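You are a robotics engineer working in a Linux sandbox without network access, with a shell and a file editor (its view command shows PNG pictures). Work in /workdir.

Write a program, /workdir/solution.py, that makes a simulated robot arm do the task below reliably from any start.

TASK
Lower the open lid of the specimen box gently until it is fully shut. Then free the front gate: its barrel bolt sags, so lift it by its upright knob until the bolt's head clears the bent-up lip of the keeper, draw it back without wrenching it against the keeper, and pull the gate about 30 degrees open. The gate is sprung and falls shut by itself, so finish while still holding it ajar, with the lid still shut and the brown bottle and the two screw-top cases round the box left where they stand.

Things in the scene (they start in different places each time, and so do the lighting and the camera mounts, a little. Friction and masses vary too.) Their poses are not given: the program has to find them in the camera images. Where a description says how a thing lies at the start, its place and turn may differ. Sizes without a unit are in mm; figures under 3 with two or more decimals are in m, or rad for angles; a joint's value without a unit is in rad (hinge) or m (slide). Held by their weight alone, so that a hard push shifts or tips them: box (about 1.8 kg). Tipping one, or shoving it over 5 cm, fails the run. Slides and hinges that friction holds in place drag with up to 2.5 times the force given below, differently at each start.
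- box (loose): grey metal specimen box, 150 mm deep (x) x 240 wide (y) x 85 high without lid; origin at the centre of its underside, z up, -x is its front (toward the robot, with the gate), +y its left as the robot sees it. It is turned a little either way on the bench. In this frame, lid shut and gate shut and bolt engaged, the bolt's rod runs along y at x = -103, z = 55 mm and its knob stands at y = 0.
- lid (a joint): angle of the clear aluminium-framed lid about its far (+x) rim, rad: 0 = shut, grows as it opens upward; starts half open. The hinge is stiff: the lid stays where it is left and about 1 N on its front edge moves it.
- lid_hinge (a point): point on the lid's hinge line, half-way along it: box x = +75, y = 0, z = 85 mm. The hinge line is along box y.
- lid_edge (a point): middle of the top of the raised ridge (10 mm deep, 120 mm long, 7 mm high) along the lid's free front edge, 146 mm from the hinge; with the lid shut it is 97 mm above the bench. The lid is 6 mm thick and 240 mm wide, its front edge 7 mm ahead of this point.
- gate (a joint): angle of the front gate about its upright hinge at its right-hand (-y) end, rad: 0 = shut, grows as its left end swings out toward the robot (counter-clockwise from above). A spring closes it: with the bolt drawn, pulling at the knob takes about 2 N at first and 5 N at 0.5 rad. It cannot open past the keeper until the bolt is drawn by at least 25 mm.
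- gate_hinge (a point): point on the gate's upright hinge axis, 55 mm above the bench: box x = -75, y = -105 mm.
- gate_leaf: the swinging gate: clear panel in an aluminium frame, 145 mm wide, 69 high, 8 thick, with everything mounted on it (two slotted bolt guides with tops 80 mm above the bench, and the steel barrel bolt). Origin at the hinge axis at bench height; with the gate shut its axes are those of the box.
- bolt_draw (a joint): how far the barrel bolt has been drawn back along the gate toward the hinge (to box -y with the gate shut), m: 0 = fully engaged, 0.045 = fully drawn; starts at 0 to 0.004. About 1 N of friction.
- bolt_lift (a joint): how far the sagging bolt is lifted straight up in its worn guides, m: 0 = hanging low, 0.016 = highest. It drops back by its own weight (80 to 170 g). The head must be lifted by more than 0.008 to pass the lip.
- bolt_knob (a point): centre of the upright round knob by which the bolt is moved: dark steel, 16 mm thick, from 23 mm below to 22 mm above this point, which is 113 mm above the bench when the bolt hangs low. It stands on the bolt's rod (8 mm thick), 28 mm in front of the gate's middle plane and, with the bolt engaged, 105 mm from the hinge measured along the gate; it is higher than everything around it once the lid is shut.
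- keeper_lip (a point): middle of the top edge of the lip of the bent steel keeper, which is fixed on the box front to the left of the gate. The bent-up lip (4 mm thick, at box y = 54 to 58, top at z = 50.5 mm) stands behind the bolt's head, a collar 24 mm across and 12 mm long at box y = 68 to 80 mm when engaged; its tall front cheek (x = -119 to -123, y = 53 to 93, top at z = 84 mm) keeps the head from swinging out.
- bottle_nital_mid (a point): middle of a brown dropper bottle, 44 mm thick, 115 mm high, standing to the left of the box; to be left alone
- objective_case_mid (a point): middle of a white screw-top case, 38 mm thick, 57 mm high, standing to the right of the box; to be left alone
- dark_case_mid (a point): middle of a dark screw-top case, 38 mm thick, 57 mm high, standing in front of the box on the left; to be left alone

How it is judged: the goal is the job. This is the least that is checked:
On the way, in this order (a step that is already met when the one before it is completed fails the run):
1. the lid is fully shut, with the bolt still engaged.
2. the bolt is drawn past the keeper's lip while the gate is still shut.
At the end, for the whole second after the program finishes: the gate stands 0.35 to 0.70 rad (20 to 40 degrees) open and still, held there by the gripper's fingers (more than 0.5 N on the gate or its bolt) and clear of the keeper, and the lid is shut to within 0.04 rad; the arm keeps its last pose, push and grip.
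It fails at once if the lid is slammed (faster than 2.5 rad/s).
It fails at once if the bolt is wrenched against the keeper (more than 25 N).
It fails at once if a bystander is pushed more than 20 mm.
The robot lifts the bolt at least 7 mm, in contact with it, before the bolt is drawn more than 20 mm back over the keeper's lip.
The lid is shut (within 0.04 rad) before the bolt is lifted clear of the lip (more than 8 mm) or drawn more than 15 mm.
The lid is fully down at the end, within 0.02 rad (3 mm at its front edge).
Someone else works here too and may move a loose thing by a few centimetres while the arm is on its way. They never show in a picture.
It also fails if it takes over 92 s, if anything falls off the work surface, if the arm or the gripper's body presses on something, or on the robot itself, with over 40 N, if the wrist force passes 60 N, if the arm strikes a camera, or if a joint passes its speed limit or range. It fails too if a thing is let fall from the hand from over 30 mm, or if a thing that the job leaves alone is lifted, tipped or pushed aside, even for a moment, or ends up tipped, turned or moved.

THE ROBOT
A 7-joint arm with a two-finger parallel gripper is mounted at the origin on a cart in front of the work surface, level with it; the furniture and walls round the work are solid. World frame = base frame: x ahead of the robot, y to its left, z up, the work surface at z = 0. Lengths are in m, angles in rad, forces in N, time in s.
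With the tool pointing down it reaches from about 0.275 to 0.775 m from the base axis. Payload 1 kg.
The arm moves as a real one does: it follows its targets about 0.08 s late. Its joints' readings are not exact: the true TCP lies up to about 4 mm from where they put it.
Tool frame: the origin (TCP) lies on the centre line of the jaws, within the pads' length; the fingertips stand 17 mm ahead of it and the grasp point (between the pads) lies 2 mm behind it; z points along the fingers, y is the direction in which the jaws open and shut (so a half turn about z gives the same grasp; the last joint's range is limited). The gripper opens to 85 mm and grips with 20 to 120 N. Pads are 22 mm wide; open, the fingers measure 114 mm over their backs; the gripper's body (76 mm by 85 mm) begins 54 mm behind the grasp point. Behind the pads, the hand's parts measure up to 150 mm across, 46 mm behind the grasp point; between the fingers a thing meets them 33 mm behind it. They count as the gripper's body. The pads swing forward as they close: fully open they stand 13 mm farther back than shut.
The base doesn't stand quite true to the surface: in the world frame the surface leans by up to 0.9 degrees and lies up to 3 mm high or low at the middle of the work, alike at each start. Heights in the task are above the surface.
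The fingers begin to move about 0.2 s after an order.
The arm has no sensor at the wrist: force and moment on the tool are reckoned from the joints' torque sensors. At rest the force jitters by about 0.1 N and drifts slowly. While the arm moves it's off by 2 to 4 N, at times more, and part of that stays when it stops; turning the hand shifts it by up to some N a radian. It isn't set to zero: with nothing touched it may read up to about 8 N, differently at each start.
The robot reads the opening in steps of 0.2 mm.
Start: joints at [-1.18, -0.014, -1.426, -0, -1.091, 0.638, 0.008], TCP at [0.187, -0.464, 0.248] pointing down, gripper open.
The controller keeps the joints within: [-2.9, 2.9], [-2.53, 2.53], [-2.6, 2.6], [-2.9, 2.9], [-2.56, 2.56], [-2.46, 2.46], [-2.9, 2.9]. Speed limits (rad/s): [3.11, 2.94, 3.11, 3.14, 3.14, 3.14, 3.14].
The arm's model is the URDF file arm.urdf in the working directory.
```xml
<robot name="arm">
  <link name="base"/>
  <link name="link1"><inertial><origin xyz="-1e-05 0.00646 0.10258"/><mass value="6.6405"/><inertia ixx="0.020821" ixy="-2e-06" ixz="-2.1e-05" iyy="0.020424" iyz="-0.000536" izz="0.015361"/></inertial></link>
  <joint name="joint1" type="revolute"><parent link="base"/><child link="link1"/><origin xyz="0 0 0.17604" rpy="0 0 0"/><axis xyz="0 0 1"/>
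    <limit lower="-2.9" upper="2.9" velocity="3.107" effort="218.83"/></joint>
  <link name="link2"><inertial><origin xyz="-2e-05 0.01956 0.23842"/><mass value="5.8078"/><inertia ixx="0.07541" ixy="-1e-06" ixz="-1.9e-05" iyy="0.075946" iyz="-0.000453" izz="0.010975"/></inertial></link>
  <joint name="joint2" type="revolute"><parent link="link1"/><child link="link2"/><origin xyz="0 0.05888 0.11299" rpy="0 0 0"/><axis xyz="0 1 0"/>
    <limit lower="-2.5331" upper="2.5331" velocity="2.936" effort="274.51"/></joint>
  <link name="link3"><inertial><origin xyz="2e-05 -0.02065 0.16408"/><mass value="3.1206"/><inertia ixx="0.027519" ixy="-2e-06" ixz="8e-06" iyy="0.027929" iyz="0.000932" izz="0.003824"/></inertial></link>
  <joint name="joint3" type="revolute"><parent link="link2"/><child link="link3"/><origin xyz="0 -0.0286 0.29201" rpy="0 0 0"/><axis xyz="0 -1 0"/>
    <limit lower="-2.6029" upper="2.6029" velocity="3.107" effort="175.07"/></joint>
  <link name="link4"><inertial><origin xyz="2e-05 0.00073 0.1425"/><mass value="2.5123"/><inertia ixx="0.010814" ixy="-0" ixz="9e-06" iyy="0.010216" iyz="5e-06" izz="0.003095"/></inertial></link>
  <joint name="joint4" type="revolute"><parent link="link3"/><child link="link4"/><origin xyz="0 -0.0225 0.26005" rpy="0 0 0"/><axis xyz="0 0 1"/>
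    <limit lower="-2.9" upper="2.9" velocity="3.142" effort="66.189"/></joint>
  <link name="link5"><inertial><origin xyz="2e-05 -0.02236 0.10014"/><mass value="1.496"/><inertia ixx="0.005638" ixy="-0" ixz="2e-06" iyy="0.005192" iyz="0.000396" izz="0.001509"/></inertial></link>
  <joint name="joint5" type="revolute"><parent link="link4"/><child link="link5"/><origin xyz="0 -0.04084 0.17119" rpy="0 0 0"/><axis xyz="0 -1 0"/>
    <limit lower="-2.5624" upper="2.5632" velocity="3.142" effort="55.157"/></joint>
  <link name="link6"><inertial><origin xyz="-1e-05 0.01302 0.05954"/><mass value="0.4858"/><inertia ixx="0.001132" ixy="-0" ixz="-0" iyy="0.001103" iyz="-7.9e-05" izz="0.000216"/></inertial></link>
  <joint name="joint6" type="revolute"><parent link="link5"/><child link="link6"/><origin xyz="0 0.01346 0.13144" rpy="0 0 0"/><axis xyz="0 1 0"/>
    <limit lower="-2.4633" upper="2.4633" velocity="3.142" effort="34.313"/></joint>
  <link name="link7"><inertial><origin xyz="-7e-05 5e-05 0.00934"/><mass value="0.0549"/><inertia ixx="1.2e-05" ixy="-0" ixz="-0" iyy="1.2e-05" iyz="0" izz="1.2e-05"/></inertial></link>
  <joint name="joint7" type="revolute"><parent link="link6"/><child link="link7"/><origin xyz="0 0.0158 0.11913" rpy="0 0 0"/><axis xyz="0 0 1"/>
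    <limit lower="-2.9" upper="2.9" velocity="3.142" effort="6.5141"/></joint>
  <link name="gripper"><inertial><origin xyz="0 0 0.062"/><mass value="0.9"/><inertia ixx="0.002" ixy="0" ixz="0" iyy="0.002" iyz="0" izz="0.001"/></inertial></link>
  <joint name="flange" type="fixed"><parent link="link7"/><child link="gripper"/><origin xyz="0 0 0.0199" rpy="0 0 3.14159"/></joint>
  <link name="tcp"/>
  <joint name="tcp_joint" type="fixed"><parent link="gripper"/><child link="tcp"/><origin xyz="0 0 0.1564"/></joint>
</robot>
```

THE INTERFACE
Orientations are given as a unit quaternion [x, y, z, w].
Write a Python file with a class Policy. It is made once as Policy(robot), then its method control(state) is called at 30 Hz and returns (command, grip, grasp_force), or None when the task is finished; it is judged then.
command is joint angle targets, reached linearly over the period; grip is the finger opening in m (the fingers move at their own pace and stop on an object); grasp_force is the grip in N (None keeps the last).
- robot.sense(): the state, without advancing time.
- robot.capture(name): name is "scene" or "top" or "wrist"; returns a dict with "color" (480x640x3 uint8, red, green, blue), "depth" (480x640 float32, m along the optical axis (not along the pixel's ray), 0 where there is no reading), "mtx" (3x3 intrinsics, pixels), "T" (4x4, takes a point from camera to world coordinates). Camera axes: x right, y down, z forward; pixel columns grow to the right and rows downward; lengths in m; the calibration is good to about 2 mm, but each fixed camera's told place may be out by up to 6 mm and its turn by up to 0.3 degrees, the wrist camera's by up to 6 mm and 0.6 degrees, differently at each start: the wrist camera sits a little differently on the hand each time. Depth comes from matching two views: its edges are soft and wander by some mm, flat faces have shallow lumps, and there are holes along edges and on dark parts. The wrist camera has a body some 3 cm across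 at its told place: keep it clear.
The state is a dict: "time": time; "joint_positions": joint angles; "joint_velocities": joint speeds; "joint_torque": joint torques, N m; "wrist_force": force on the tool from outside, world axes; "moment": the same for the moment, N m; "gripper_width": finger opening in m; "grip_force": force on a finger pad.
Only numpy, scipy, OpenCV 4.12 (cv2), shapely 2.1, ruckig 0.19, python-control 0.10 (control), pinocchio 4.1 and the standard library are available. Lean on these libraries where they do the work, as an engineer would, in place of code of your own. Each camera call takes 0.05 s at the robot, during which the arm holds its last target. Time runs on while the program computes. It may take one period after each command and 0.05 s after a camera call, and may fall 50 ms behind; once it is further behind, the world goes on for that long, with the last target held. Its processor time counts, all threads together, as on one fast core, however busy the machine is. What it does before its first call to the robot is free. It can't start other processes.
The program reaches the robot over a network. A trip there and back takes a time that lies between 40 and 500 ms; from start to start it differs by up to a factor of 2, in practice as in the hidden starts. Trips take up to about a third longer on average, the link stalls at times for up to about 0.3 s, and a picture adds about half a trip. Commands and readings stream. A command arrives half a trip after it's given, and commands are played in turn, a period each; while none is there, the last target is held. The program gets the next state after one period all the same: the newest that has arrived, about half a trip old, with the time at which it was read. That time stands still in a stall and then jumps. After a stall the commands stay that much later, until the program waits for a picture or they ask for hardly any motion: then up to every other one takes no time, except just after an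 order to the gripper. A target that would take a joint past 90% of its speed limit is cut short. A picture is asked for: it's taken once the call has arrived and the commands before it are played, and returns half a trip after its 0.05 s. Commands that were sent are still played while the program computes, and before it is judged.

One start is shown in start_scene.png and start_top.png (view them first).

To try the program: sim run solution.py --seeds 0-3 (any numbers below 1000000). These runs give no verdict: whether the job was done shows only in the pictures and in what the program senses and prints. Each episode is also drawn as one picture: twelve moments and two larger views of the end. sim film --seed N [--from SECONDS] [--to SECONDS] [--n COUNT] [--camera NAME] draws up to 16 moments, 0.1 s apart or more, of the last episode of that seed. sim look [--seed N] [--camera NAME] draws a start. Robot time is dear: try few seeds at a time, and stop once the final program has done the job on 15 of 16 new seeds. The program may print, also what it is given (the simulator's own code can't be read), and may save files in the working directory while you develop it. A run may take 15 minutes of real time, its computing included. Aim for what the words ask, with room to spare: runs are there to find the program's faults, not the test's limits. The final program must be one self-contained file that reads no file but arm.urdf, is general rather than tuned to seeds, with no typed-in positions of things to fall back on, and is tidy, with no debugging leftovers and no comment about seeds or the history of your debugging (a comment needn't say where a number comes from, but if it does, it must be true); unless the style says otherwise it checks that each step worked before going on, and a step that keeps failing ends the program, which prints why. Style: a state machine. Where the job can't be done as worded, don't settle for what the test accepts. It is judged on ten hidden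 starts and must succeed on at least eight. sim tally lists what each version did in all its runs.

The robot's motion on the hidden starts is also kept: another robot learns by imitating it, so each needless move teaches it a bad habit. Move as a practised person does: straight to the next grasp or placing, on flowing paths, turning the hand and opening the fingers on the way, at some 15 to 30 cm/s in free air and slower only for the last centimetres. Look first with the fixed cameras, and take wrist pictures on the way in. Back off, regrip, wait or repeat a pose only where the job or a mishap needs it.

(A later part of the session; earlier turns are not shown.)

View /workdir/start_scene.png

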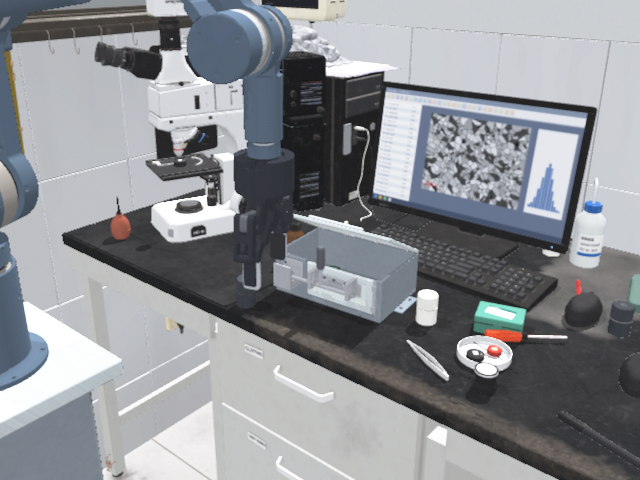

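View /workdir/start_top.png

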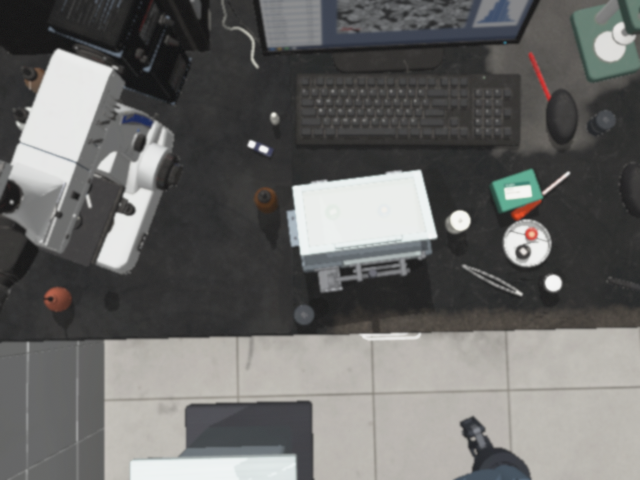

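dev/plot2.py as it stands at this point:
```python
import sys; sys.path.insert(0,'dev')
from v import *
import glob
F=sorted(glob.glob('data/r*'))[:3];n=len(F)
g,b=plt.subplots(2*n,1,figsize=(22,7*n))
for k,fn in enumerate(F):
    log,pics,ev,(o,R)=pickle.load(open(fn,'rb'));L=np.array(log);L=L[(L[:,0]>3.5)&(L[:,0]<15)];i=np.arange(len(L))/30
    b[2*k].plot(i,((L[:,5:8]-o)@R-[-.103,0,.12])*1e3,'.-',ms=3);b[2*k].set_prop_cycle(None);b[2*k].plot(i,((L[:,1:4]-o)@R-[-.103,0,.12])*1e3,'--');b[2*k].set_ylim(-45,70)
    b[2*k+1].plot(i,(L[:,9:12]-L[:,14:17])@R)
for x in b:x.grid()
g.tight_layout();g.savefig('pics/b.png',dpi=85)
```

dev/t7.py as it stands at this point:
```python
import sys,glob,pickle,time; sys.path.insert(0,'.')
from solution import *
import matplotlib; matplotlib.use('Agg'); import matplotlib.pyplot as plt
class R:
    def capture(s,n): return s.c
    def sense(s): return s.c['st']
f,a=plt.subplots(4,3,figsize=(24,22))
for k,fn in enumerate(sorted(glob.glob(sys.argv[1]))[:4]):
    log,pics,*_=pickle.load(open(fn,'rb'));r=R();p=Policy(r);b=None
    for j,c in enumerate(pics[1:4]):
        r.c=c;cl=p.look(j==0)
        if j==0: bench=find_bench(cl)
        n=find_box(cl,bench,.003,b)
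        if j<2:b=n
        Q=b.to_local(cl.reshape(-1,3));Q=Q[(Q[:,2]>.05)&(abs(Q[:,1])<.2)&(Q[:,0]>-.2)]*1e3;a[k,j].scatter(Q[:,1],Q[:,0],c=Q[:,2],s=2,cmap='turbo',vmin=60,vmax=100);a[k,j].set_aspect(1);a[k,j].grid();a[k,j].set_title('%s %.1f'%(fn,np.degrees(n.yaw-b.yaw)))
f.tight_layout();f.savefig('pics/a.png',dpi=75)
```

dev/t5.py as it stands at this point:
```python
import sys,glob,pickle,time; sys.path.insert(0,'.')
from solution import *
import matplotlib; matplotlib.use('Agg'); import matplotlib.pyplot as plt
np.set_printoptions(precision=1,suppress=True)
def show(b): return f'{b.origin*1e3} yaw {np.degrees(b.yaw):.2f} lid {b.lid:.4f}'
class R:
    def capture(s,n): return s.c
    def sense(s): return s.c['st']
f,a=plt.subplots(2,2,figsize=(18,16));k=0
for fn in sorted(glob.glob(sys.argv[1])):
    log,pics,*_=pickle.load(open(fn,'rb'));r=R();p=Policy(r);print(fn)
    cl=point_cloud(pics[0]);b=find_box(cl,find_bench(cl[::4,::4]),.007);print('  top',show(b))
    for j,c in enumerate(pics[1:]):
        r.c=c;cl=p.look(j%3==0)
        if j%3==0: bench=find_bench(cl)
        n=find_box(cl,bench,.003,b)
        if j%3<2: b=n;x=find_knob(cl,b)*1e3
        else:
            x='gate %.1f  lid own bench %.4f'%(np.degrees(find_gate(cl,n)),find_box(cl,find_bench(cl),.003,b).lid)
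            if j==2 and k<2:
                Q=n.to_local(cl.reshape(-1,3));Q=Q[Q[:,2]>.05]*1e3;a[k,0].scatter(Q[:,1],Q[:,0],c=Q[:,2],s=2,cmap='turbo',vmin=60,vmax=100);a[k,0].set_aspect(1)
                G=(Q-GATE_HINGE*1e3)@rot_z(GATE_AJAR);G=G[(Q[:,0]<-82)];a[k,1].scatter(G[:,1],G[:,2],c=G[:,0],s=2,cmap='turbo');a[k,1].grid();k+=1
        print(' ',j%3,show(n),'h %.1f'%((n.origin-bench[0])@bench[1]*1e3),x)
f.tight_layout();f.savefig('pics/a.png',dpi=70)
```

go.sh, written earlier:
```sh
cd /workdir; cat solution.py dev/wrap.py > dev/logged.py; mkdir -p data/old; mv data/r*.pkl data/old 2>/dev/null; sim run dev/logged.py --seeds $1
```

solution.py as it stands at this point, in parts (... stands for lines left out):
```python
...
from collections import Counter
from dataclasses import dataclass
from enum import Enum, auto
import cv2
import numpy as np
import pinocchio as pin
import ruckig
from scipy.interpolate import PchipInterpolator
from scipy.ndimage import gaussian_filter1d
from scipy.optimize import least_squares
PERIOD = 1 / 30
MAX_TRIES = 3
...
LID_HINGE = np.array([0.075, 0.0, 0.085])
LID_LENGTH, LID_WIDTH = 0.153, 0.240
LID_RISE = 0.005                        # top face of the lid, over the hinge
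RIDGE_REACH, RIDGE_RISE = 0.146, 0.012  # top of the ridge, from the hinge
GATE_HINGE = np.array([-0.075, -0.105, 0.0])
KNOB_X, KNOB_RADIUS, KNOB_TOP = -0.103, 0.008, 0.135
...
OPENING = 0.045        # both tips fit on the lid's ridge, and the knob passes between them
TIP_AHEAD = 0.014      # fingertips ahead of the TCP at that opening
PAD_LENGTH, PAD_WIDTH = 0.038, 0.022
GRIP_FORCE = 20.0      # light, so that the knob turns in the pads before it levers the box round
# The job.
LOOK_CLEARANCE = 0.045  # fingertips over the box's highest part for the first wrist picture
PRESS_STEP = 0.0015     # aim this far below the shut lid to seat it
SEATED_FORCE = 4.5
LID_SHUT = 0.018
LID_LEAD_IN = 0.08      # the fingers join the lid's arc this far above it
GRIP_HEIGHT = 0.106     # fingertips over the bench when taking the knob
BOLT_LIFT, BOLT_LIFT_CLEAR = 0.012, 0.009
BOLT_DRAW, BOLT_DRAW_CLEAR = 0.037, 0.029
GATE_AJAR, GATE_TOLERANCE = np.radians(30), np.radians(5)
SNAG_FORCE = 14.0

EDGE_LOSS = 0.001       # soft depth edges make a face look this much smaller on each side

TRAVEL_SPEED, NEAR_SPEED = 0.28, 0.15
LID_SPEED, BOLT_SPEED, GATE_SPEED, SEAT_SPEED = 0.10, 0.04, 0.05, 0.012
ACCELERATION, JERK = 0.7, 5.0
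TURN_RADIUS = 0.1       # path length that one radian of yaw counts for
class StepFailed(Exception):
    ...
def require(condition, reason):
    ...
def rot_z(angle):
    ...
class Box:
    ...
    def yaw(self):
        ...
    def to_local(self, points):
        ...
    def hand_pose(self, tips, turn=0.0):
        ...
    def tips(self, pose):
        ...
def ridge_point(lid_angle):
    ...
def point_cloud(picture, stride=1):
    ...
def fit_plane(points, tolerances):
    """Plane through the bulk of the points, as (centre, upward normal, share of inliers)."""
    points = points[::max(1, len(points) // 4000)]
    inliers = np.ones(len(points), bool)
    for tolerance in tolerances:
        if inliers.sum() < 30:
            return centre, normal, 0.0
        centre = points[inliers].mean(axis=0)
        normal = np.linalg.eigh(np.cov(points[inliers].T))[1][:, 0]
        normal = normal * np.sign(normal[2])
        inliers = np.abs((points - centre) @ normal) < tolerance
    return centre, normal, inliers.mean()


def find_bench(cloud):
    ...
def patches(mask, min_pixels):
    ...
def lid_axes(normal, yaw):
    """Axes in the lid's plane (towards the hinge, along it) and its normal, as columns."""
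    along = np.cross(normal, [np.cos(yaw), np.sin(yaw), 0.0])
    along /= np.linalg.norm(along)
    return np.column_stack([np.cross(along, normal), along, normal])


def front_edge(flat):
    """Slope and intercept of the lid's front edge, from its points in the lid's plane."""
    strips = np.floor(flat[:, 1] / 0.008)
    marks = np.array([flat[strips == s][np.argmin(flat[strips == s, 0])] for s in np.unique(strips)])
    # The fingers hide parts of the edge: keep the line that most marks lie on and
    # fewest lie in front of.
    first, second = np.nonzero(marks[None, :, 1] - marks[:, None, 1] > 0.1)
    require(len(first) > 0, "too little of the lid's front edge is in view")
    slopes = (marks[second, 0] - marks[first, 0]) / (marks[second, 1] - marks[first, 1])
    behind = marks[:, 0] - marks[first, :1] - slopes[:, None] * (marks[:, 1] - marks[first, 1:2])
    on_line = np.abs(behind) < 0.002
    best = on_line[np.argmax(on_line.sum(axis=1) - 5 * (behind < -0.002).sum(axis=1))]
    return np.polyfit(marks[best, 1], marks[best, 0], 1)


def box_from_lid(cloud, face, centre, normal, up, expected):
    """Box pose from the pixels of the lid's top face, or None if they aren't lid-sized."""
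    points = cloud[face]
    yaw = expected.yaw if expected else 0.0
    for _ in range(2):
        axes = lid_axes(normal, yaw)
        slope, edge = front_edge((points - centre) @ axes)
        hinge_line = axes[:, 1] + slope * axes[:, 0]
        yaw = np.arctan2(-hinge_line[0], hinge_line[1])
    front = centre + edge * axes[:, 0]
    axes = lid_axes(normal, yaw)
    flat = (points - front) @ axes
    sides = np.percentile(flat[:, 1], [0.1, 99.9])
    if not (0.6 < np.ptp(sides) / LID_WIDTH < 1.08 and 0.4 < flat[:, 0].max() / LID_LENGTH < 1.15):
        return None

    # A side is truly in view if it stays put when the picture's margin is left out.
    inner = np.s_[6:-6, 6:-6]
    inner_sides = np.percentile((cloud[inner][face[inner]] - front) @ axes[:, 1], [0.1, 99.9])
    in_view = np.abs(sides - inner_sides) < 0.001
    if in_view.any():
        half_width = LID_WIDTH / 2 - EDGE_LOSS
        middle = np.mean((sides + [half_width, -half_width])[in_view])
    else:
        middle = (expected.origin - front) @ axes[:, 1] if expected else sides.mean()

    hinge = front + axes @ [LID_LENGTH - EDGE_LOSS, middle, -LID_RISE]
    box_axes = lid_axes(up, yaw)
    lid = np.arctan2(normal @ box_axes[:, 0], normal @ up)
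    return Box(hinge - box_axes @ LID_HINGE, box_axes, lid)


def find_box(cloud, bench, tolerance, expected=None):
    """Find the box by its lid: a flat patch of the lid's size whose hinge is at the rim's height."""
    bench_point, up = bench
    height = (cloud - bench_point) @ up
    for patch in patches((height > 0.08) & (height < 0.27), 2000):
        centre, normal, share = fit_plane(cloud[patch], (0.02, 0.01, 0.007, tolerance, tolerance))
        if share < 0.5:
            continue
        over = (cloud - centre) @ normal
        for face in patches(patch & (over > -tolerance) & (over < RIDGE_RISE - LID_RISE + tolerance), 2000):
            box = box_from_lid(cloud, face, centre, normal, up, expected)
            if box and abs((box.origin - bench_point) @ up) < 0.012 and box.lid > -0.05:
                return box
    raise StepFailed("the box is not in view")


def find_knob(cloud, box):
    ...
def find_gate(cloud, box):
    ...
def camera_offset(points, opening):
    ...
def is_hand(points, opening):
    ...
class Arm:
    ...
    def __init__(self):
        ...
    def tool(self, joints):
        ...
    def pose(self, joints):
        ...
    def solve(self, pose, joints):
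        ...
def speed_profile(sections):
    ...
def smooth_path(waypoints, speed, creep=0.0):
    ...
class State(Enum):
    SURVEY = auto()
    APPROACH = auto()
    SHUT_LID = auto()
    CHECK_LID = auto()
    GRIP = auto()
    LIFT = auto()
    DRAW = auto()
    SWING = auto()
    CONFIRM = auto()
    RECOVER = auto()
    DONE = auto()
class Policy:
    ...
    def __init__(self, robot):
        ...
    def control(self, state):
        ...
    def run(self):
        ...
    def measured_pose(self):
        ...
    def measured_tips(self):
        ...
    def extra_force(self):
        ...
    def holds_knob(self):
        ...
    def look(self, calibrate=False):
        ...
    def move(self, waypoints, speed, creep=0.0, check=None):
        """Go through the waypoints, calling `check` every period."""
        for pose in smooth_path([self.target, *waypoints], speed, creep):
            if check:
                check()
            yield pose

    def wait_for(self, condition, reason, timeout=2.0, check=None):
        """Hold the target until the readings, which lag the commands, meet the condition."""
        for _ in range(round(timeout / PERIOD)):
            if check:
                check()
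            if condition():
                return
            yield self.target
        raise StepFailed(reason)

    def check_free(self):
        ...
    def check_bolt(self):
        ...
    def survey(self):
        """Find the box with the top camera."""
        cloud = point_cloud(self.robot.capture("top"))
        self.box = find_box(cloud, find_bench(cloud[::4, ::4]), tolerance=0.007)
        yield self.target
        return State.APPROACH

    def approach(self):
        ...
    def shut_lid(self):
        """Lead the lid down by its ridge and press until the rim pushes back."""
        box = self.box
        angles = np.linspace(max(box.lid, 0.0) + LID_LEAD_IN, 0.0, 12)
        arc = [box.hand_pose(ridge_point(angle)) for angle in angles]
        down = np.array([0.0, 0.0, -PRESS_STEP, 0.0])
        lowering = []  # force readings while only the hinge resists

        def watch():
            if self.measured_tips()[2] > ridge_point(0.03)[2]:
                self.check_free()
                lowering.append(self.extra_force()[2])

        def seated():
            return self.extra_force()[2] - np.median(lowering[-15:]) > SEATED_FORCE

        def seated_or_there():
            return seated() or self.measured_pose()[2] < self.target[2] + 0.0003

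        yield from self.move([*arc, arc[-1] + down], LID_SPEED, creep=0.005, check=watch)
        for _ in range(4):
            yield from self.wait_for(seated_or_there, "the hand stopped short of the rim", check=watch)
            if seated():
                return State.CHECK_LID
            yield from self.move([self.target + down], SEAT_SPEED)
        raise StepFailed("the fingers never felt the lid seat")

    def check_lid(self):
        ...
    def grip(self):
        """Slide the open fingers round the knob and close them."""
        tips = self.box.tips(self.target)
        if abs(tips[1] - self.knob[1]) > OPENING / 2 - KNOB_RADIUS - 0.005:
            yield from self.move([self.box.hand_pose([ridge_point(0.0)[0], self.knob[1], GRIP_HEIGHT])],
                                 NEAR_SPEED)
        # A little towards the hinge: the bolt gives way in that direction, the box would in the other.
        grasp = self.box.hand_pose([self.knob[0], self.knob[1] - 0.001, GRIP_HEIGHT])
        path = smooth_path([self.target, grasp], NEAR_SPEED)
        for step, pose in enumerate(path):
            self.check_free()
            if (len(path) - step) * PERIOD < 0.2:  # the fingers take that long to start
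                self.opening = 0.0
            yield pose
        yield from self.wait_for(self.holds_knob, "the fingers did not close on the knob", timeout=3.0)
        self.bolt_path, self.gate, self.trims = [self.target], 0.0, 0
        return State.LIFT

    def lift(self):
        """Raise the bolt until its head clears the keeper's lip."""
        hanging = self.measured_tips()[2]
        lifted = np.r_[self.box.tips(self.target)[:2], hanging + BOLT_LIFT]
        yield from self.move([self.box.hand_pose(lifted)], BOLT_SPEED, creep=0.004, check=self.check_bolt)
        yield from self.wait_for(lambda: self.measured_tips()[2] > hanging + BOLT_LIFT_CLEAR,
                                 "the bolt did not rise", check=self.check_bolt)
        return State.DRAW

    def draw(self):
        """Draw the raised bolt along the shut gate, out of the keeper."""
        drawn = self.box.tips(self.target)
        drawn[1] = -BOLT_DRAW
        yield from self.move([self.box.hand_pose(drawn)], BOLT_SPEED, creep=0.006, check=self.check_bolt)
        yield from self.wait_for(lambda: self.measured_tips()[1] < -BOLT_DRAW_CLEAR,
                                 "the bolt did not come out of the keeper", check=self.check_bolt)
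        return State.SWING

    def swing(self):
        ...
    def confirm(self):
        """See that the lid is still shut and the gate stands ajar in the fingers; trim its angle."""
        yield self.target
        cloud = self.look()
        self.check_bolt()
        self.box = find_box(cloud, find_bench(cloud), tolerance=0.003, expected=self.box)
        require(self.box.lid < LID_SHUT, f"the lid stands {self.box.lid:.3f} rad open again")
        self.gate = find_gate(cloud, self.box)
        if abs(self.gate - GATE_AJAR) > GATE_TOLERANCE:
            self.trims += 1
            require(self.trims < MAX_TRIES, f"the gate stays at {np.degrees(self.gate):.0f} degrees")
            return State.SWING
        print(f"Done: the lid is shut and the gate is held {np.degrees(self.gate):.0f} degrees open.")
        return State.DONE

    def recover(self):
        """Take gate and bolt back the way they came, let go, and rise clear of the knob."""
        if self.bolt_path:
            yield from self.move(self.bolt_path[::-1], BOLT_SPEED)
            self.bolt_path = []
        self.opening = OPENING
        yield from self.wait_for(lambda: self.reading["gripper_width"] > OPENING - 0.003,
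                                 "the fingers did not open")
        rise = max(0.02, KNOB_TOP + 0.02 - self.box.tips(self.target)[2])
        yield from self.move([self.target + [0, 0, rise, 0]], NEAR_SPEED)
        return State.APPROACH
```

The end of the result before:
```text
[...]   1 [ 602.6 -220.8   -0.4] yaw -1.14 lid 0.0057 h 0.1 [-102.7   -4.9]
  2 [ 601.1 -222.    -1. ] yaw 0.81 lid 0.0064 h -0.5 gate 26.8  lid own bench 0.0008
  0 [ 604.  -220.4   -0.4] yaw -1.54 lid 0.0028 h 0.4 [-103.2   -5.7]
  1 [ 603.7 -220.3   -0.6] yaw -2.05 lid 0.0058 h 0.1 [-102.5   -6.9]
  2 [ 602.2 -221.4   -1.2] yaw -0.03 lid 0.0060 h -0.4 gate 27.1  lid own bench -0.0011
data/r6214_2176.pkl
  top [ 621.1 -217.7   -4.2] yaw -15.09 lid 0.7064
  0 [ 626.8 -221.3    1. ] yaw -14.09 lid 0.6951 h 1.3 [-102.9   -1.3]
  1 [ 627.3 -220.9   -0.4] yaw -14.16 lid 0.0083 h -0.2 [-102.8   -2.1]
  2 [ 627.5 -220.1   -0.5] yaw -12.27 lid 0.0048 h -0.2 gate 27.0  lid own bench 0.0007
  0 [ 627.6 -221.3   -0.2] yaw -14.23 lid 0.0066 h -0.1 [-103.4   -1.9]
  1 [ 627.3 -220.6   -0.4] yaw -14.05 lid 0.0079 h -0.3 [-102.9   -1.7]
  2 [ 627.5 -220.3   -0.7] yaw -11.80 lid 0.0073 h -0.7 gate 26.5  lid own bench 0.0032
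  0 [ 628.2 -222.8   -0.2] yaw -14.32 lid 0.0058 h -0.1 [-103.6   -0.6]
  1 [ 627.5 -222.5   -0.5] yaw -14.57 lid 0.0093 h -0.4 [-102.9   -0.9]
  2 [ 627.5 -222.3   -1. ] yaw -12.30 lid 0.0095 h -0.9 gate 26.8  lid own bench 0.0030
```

```bash
cd /workdir; sed -i 's/find_box(cloud, find_bench(cloud), tolerance=0.003/find_box(cloud, self.bench, tolerance=0.003/' solution.py; sed -i 's/^_P=Policy/_P=Policy;np.set_printoptions(suppress=True)/' dev/wrap.py; bash dev/go.sh 8-11; python dev/plot2.py;  python dev/t7.py 'data/r*'
```

View /workdir/pics/b.png

View /workdir/pics/a.png

```text
seed 8: ran (14.67 s, 0.07 s of it while the program computed)
  peaks (forces smoothed over 0.04 s; joint_speed as a share of its limit): {'wrist_N': 13.29, 'joint_speed': 0.18}
  printed:
    SURVEY [ 617.3 -187.     4.8] yaw -0.26 lid 0.8100  
    APPROACH [ 619.9 -189.5    2. ] yaw 0.08 lid 0.7992 [-1.7 -1.1 -0.9] 
    CHECK_LID [ 619.6 -188.1    0.3] yaw 0.33 lid 0.0066  [-102.5   -1.9]
    Done: the lid is shut and the gate is held 28 degrees open.
    CONFIRM [ 619.9 -188.6    0.1] yaw 1.88 lid 0.0043  
    6173_1869 SURVEY 0.0 APPROACH 0.5 SHUT_LID 3.6 CHECK_LID 6.4 GRIP 7.3 LIFT 8.5 DRAW 9.5 SWING 10.9 CONFIRM 12.6 end 12.6
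seed 9: ran (14.34 s, 0.14 s of it while the program computed)
  peaks (forces smoothed over 0.04 s; joint_speed as a share of its limit): {'wrist_N': 11.79, 'joint_speed': 0.18}
  printed:
    SURVEY [ 602.2 -223.1   -1.5] yaw 16.75 lid 0.7576  
    APPROACH [ 596.4 -227.4    1.2] yaw 17.11 lid 0.7330 [-0.3  3.2 -1.1] 
    CHECK_LID [ 595.  -226.7    0.3] yaw 17.25 lid 0.0025  [-102.5   -3.6]
    Done: the lid is shut and the gate is held 29 degrees open.
    CONFIRM [ 595.4 -226.7    0.5] yaw 17.72 lid 0.0016  
    6022_2230 SURVEY 0.0 APPROACH 0.5 SHUT_LID 3.4 CHECK_LID 6.1 GRIP 7.1 LIFT 8.2 DRAW 9.2 SWING 10.6 CONFIRM 12.3 end 12.4
seed 10: ran (16.73 s, 0.12 s of it while the program computed)
  peaks (forces smoothed over 0.04 s; joint_speed as a share of its limit): {'wrist_N': 10.91, 'joint_speed': 0.18}
  printed:
    SURVEY [ 582.  -148.    -1.2] yaw 12.84 lid 0.6611  
    APPROACH [ 583.6 -151.6    2.2] yaw 16.33 lid 0.6585 [-4.1 -2.9  3.6] 
    CHECK_LID [ 583.3 -151.1    1.1] yaw 16.41 lid 0.0067  [-102.8   -1.8]
    Done: the lid is shut and the gate is held 27 degrees open.
    CONFIRM [ 583.3 -154.3    0.7] yaw 18.29 lid 0.0068  
    5819_1480 SURVEY 0.0 APPROACH 0.7 SHUT_LID 4.0 CHECK_LID 6.9 GRIP 8.4 LIFT 9.8 DRAW 11.1 SWING 12.5 CONFIRM 14.2 end 14.2
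seed 11: ran (14.58 s, 0.14 s of it while the program computed)
  peaks (forces smoothed over 0.04 s; joint_speed as a share of its limit): {'wrist_N': 17.84, 'joint_speed': 0.18}
  printed:
    SURVEY [ 567.3 -239.8    1.3] yaw -16.32 lid 0.5155  
    APPROACH [ 574.8 -243.9   -0.3] yaw -16.80 lid 0.5100 [-5.2  2.4  2.4] 
    CHECK_LID [ 574.8 -241.7   -1.1] yaw -16.54 lid 0.0068  [-102.4   -4.1]
    Done: the lid is shut and the gate is held 27 degrees open.
    CONFIRM [ 575.  -243.7   -1.6] yaw -15.66 lid 0.0073  
    5673_2397 SURVEY 0.0 APPROACH 0.6 SHUT_LID 3.3 CHECK_LID 5.8 GRIP 7.0 LIFT 8.3 DRAW 9.3 SWING 10.6 CONFIRM 12.4 end 12.4
seed 8 drawn, picture: /workdir/pics/film_18_8.png
seed 9 drawn, picture: /workdir/pics/film_18_9.png
seed 10 drawn, picture: /workdir/pics/film_18_10.png
seed 11 drawn, picture: /workdir/pics/film_18_11.png
4 run
```

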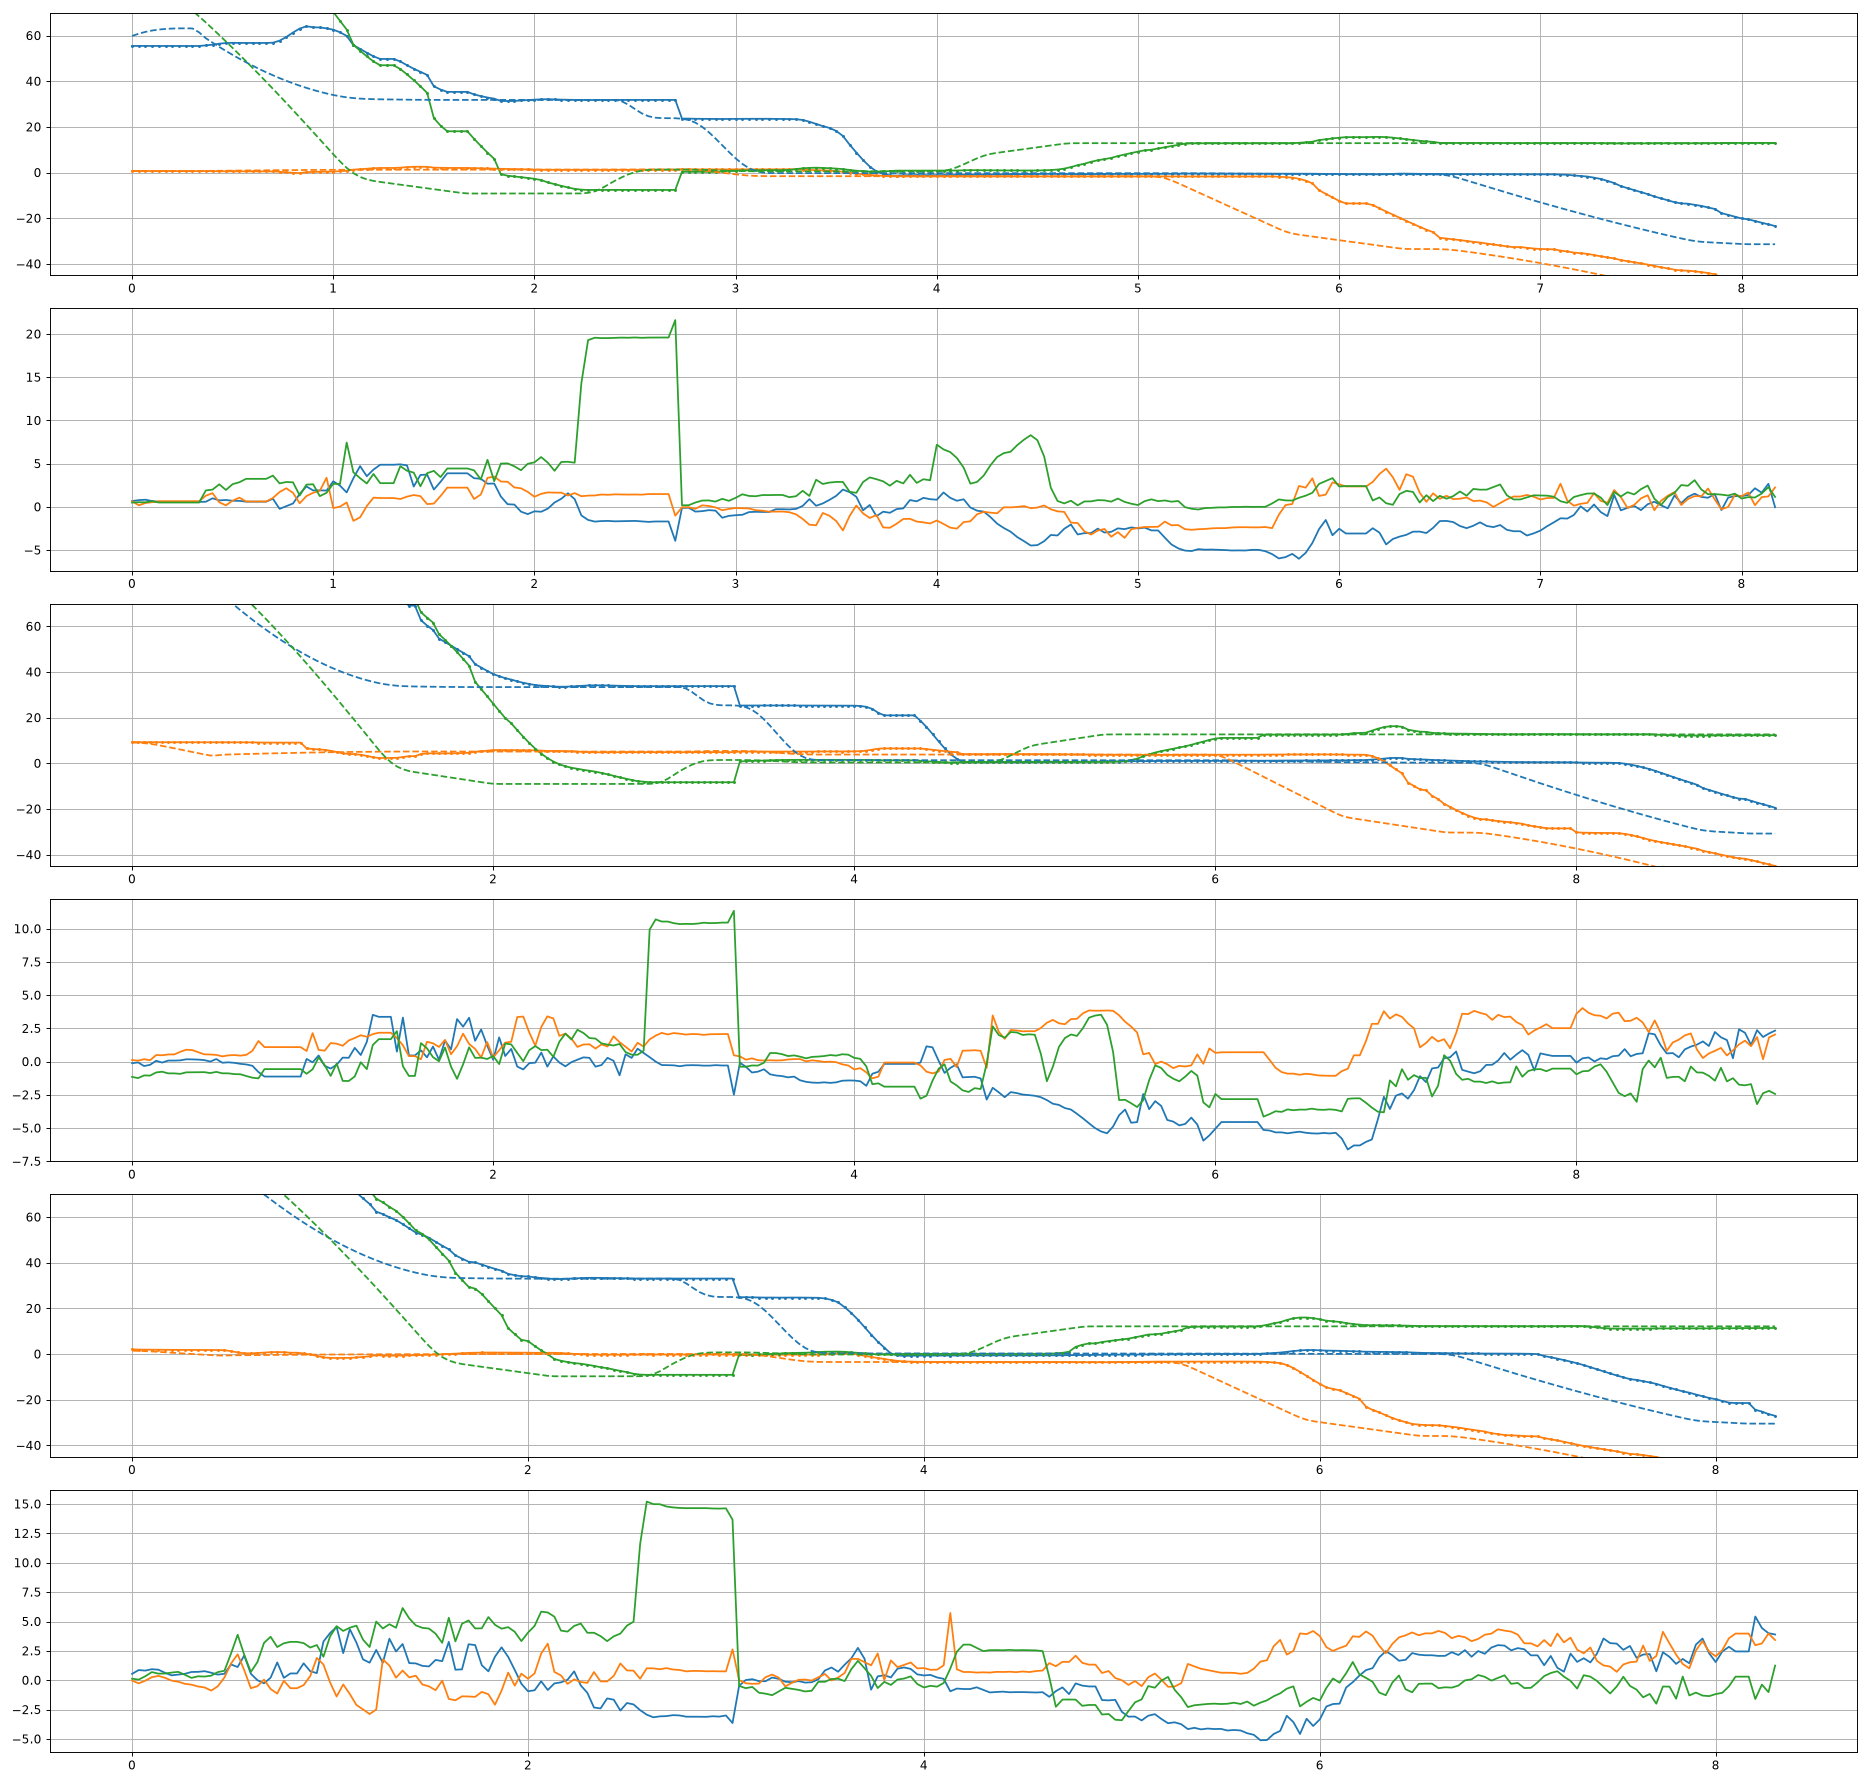

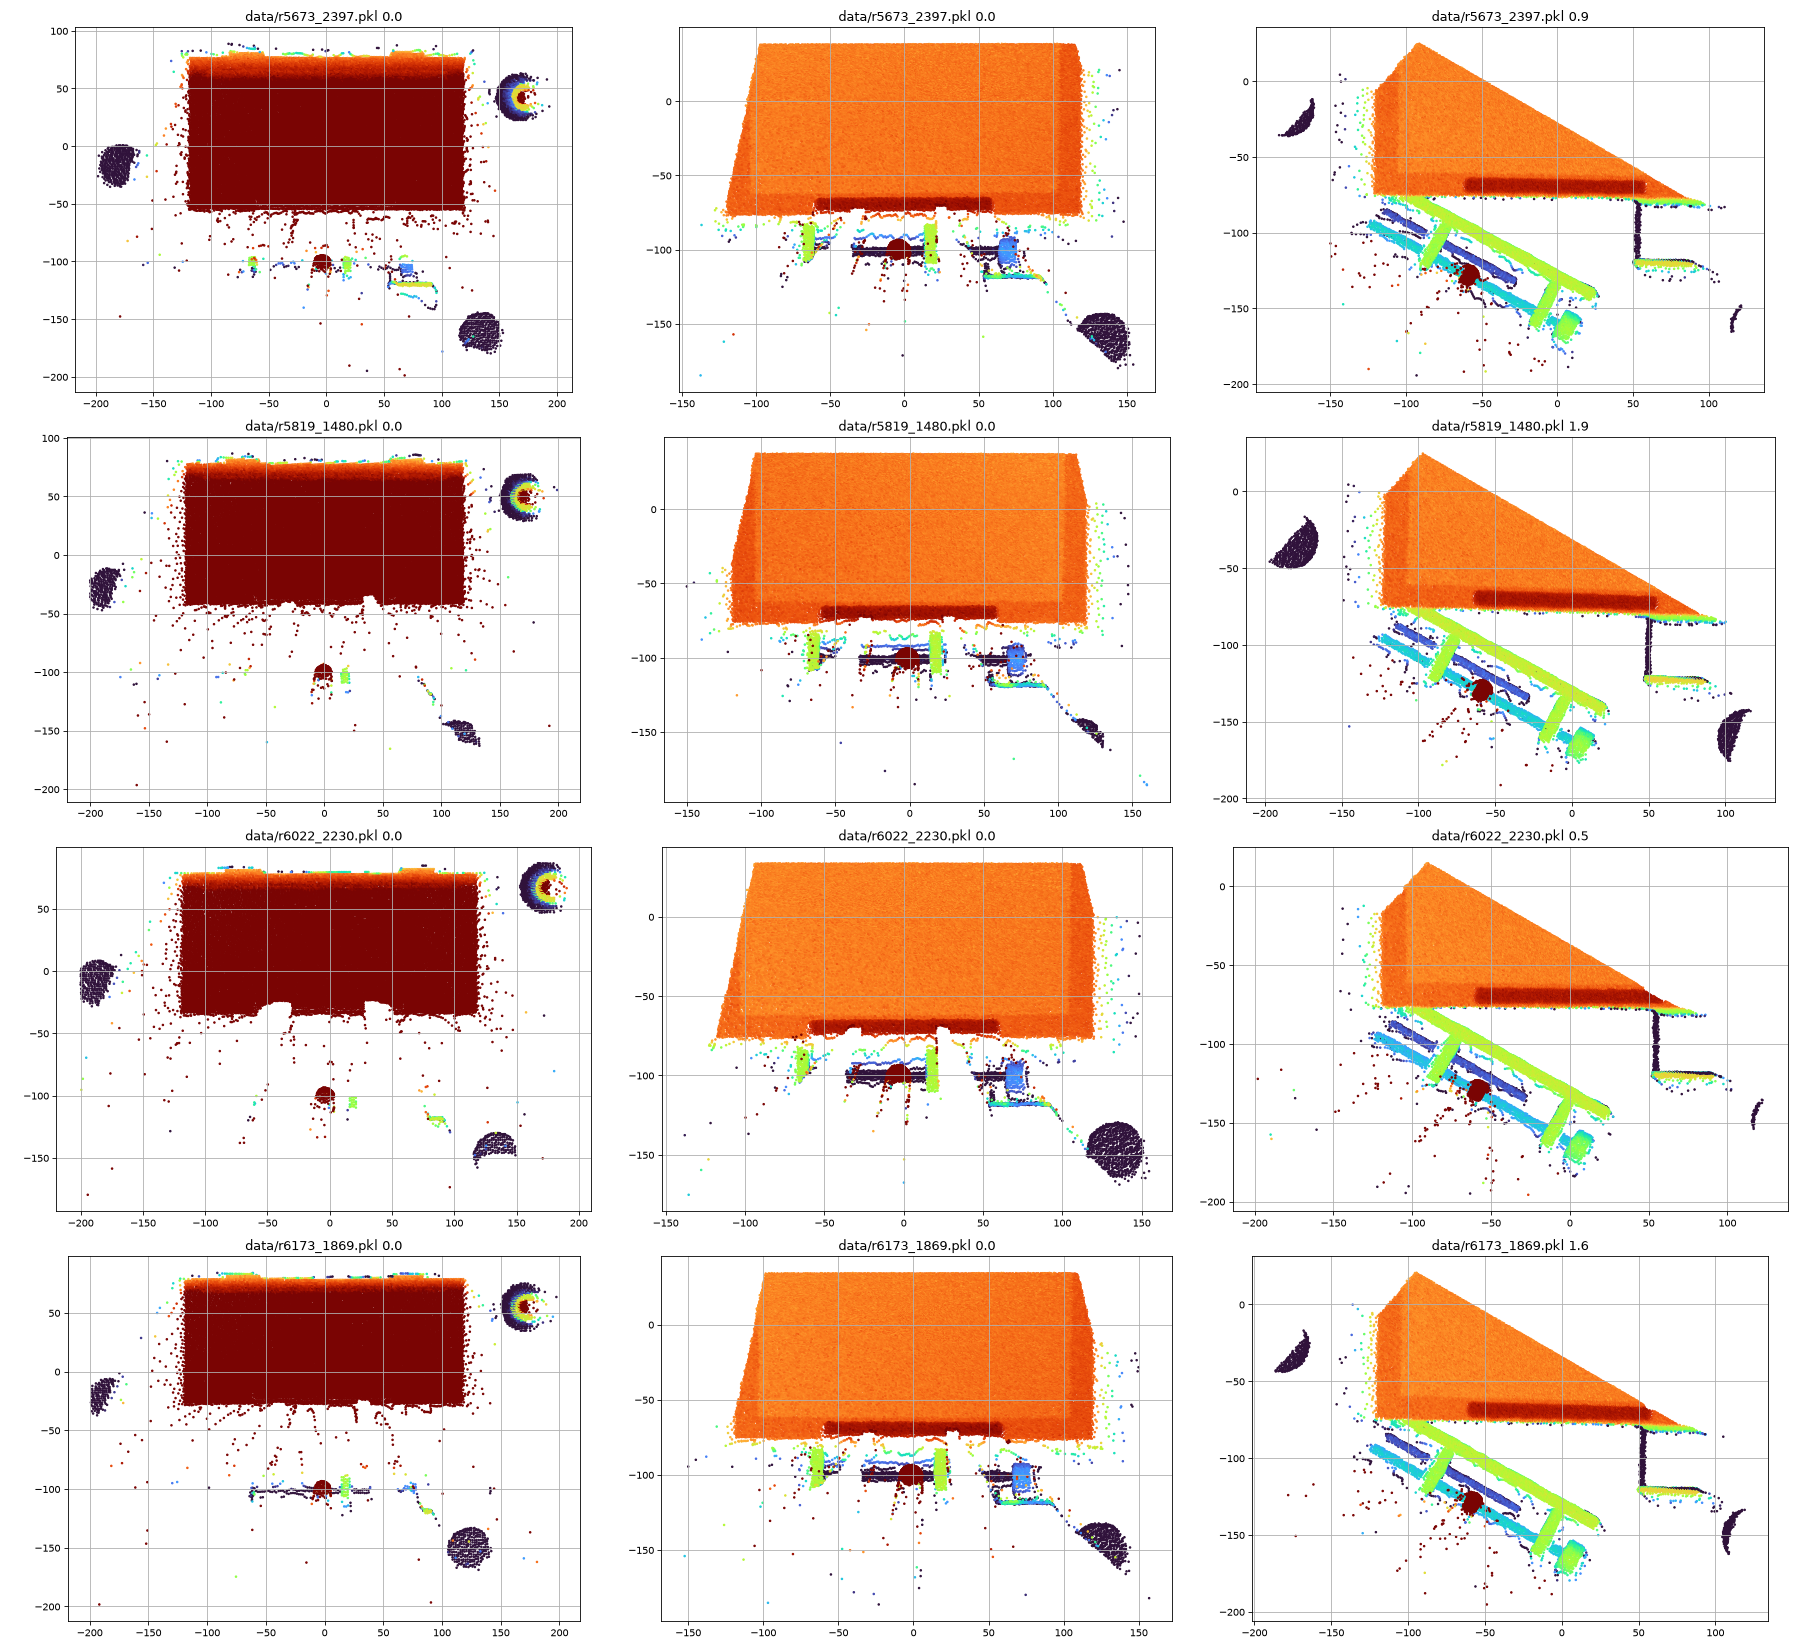

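```bash
cd /workdir; python - <<'E'
s=open('solution.py').read()
def rep(a,b):
    global s
    assert s.count(a)==1,a
    s=s.replace(a,b)
rep("BOLT_LIFT_CLEAR = 0.012, 0.009","BOLT_LIFT_CLEAR = 0.0115, 0.009")
rep("SNAG_FORCE = 14.0","SNAG_FORCE = 15.0")
rep("def front_edge(flat):","def front_edge(flat, tolerance):")
rep("np.abs(behind) < 0.002","np.abs(behind) < tolerance")
rep("(behind < -0.002)","(behind < -tolerance)")
rep("front_edge((points - centre) @ axes)","front_edge((points - centre) @ axes, 0.7 * tolerance)")
rep("def box_from_lid(cloud, face, centre, normal, up, expected)","def box_from_lid(cloud, face, centre, normal, up, tolerance, expected)")
rep("box_from_lid(cloud, face, centre, normal, up, expected)","box_from_lid(cloud, face, centre, normal, up, tolerance, expected)")
rep('''    def wait_for(self, condition, reason, timeout=2.0, check=None):
        """Hold the target until the readings, which lag the commands, meet the condition."""''','''    def wait_for(self, condition, timeout=2.5, check=None):
        """Hold the target until the readings, which lag the commands, meet the condition; tell if they did."""''')
rep('''                return
            yield self.target
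        raise StepFailed(reason)''','''                return True
            yield self.target
        return False''')
rep('''        def seated_or_there():
            return seated() or self.measured_pose()[2] < self.target[2] + 0.0003

''','')
rep('''            yield from self.wait_for(seated_or_there, "the hand stopped short of the rim", check=watch)
            if seated():
''','''            if (yield from self.wait_for(seated, timeout=1.2, check=watch)):
''')
rep('''        yield from self.wait_for(self.holds_knob, "the fingers did not close on the knob", timeout=3.0)
''','''        held = yield from self.wait_for(self.holds_knob)
        require(held, "the fingers did not close on the knob")
''')
rep('''        yield from self.wait_for(lambda: self.measured_tips()[2] > hanging + BOLT_LIFT_CLEAR,
                                 "the bolt did not rise", check=self.check_bolt)
''','''        risen = yield from self.wait_for(lambda: self.measured_tips()[2] > hanging + BOLT_LIFT_CLEAR,
                                         check=self.check_bolt)
        require(risen, "the bolt did not rise")
''')
rep('''        yield from self.wait_for(lambda: self.measured_tips()[1] < -BOLT_DRAW_CLEAR,
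                                 "the bolt did not come out of the keeper", check=self.check_bolt)
''','''        freed = yield from self.wait_for(lambda: self.measured_tips()[1] < -BOLT_DRAW_CLEAR,
                                         check=self.check_bolt)
        require(freed, "the bolt did not come out of the keeper")
''')
rep('''        yield from self.wait_for(lambda: self.reading["gripper_width"] > OPENING - 0.003,
                                 "the fingers did not open")
''','''        opened = yield from self.wait_for(lambda: self.reading["gripper_width"] > OPENING - 0.003)
        require(opened, "the fingers did not open")
''')
rep('''        if inliers.sum() < 30:
            return centre, normal, 0.0
''','')
rep('''        inliers = np.abs((points - centre) @ normal) < tolerance
''','''        inliers = np.abs((points - centre) @ normal) < tolerance
        if inliers.sum() < 30:
            break
''')
open('solution.py','w').write(s)
E
python dev/t5.py 'data/r*' | grep -E "top|^  0"
cat > dev/inject.py <<'E'

_L=Policy
class Policy(_L):
    def survey(s):
        n=yield from super().survey()
        k=int(s.box.origin[0]*1e6)%1000; a=k*2*np.pi/1000
        d=.04*np.array([np.cos(a),np.sin(a),0]);t=.14*(-1)**k;print('inject',(d*1e3).round(),t)
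        s.box=Box(s.box.origin+d,rot_z(t)@s.box.axes,s.box.lid);return n
    def confirm(s):
        n=yield from super().confirm()
        if n is State.DONE:
            for i in range(60): yield s.target
            cl=s.look();b=find_box(cl,s.bench,.003,s.box);print('2 s later: gate %.1f -> %.1f'%(np.degrees(s.gate),np.degrees(find_gate(cl,b))),'force',s.extra_force().round(1))
        return n
E
mv data/r*.pkl data/old; cat solution.py dev/wrap.py dev/inject.py > dev/injected.py; sim run dev/injected.py --seeds 12-16
```

```text
  top [ 568.2 -239.7    0.9] yaw -16.91 lid 0.5155
  0 [ 574.8 -243.9   -0.3] yaw -16.80 lid 0.5100 h 0.8 [-103.2   -3.8]
  top [ 583.9 -148.1   -2.6] yaw 17.36 lid 0.6615
  0 [ 583.6 -151.6    2.2] yaw 16.33 lid 0.6585 h 1.4 [-102.9   -0.7]
  top [ 602.2 -223.1   -1.5] yaw 17.03 lid 0.7575
  0 [ 596.4 -227.4    1.2] yaw 17.11 lid 0.7330 h 1.2 [-102.6   -4. ]
  top [ 618.4 -186.9    3.7] yaw 0.55 lid 0.8099
  0 [ 619.9 -189.5    2. ] yaw 0.08 lid 0.7992 h 1.6 [-102.4   -2. ]
seed 12: ran (18.77 s, 0.12 s of it while the program computed)
  peaks (forces smoothed over 0.04 s; joint_speed as a share of its limit): {'wrist_N': 16.14, 'joint_speed': 0.19}
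  printed:
    inject [ -4. -40.   0.] -0.14
    SURVEY [ 561.5 -207.7   -4.5] yaw -21.33 lid 0.6148  
    APPROACH [ 565.3 -174.     1.6] yaw -12.25 lid 0.5931 [ 1.2  0.8 -3.1] 
    CHECK_LID [ 563.3 -172.8    0.5] yaw -10.08 lid 0.0094  [-102.3   -0.6]
    Done: the lid is shut and the gate is held 27 degrees open.
    2 s later: gate 27.3 -> 27.6 force [4.3 1.6 0.5]
    CONFIRM [ 561.4 -172.6    0.5] yaw -8.33 lid 0.0069  
    5614_2077 SURVEY 0.0 APPROACH 0.6 SHUT_LID 3.5 CHECK_LID 6.4 GRIP 7.7 LIFT 9.0 DRAW 10.3 SWING 11.9 CONFIRM 13.5 end 16.5
seed 13: ran (18.75 s, 0.12 s of it while the program computed)
  peaks (forces smoothed over 0.04 s; joint_speed as a share of its limit): {'wrist_N': 16.77, 'joint_speed': 0.19}
  printed:
    inject [-25.  31.   0.] 0.14
    SURVEY [ 556.9 -152.     5.4] yaw -3.36 lid 0.4933  
    APPROACH [ 578.1 -189.7    1.4] yaw -11.87 lid 0.4846 [-0.9  3.8 -2.4] 
    CHECK_LID [ 577.1 -188.8    0.3] yaw -11.89 lid 0.0090  [-102.4   -4.2]
    Done: the lid is shut and the gate is held 27 degrees open.
    2 s later: gate 27.3 -> 27.7 force [ 4.  -1.1 -2.8]
    CONFIRM [ 576.3 -189.2    0.6] yaw -10.27 lid 0.0069  
    5568_1520 SURVEY 0.0 APPROACH 0.7 SHUT_LID 3.7 CHECK_LID 6.4 GRIP 7.7 LIFT 9.1 DRAW 10.3 SWING 11.8 CONFIRM 13.3 end 16.3
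seed 14: ran (17.92 s, 0.07 s of it while the program computed)
  peaks (forces smoothed over 0.04 s; joint_speed as a share of its limit): {'wrist_N': 7.37, 'joint_speed': 0.18}
  printed:
    inject [-38. -14.   0.] -0.14
    SURVEY [ 575.9 -205.6    3.8] yaw 8.77 lid 0.7065  
    APPROACH [ 615.8 -200.7    2.2] yaw 16.85 lid 0.7054 [-3.2  2.1 -0.4] 
    CHECK_LID [ 615.8 -200.6    0.7] yaw 16.77 lid 0.0040  [-102.8   -2.5]
    Done: the lid is shut and the gate is held 28 degrees open.
    2 s later: gate 28.1 -> 28.2 force [3.8 1.1 0.2]
    CONFIRM [ 615.6 -201.5   -0.1] yaw 17.66 lid 0.0084  
    5759_2055 SURVEY 0.0 APPROACH 0.5 SHUT_LID 3.5 CHECK_LID 6.4 GRIP 7.5 LIFT 8.7 DRAW 9.9 SWING 11.3 CONFIRM 12.9 end 15.7
seed 15: ran (17.42 s, 0.12 s of it while the program computed)
  peaks (forces smoothed over 0.04 s; joint_speed as a share of its limit): {'wrist_N': 12.85, 'joint_speed': 0.19}
  printed:
    inject [11. 38.  0.] 0.14
    SURVEY [ 570.1 -148.8    0.4] yaw -13.89 lid 0.6936  
    APPROACH [ 558.8 -190.7    1.1] yaw -21.43 lid 0.6821 [ 0.7 -4.7 -3.1] 
    CHECK_LID [ 559.3 -191.6   -0.5] yaw -21.43 lid 0.0096  [-102.7   -0.3]
    Done: the lid is shut and the gate is held 28 degrees open.
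    2 s later: gate 28.0 -> 28.6 force [ 3.6 -0.2 -1.6]
    CONFIRM [ 558.6 -191.3   -0.9] yaw -20.43 lid 0.0065  
    5701_1488 SURVEY 0.0 APPROACH 0.5 SHUT_LID 3.4 CHECK_LID 6.2 GRIP 7.4 LIFT 8.5 DRAW 9.7 SWING 11.2 CONFIRM 12.9 end 15.4
seed 16: ran (18.23 s, 0.17 s of it while the program computed)
  peaks (forces smoothed over 0.04 s; joint_speed as a share of its limit): {'wrist_N': 14.54, 'joint_speed': 0.18}
  printed:
    inject [ 35. -19.   0.] -0.14
    SURVEY [ 615.9 -240.5   -3.2] yaw -16.85 lid 0.7017  
    APPROACH [ 582.2 -220.7    0.2] yaw -8.61 lid 0.6978 [-3.6 -0.4 -3.1] 
    CHECK_LID [ 581.6 -219.7   -0.7] yaw -8.27 lid 0.0062  [-102.3    0.2]
    Done: the lid is shut and the gate is held 28 degrees open.
    2 s later: gate 27.7 -> 28.1 force [4.5 1.4 0.5]
    CONFIRM [ 581.7 -219.7   -1.5] yaw -6.94 lid 0.0089  
    6158_2405 SURVEY 0.0 APPROACH 0.5 SHUT_LID 3.5 CHECK_LID 6.3 GRIP 7.5 LIFT 9.0 DRAW 10.1 SWING 11.6 CONFIRM 13.2 end 16.0
seed 12 drawn, picture: /workdir/pics/film_23_12.png
seed 13 drawn, picture: /workdir/pics/film_23_13.png
seed 14 drawn, picture: /workdir/pics/film_23_14.png
seed 15 drawn, picture: /workdir/pics/film_23_15.png
seed 16 drawn, picture: /workdir/pics/film_23_16.png
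5 run
```

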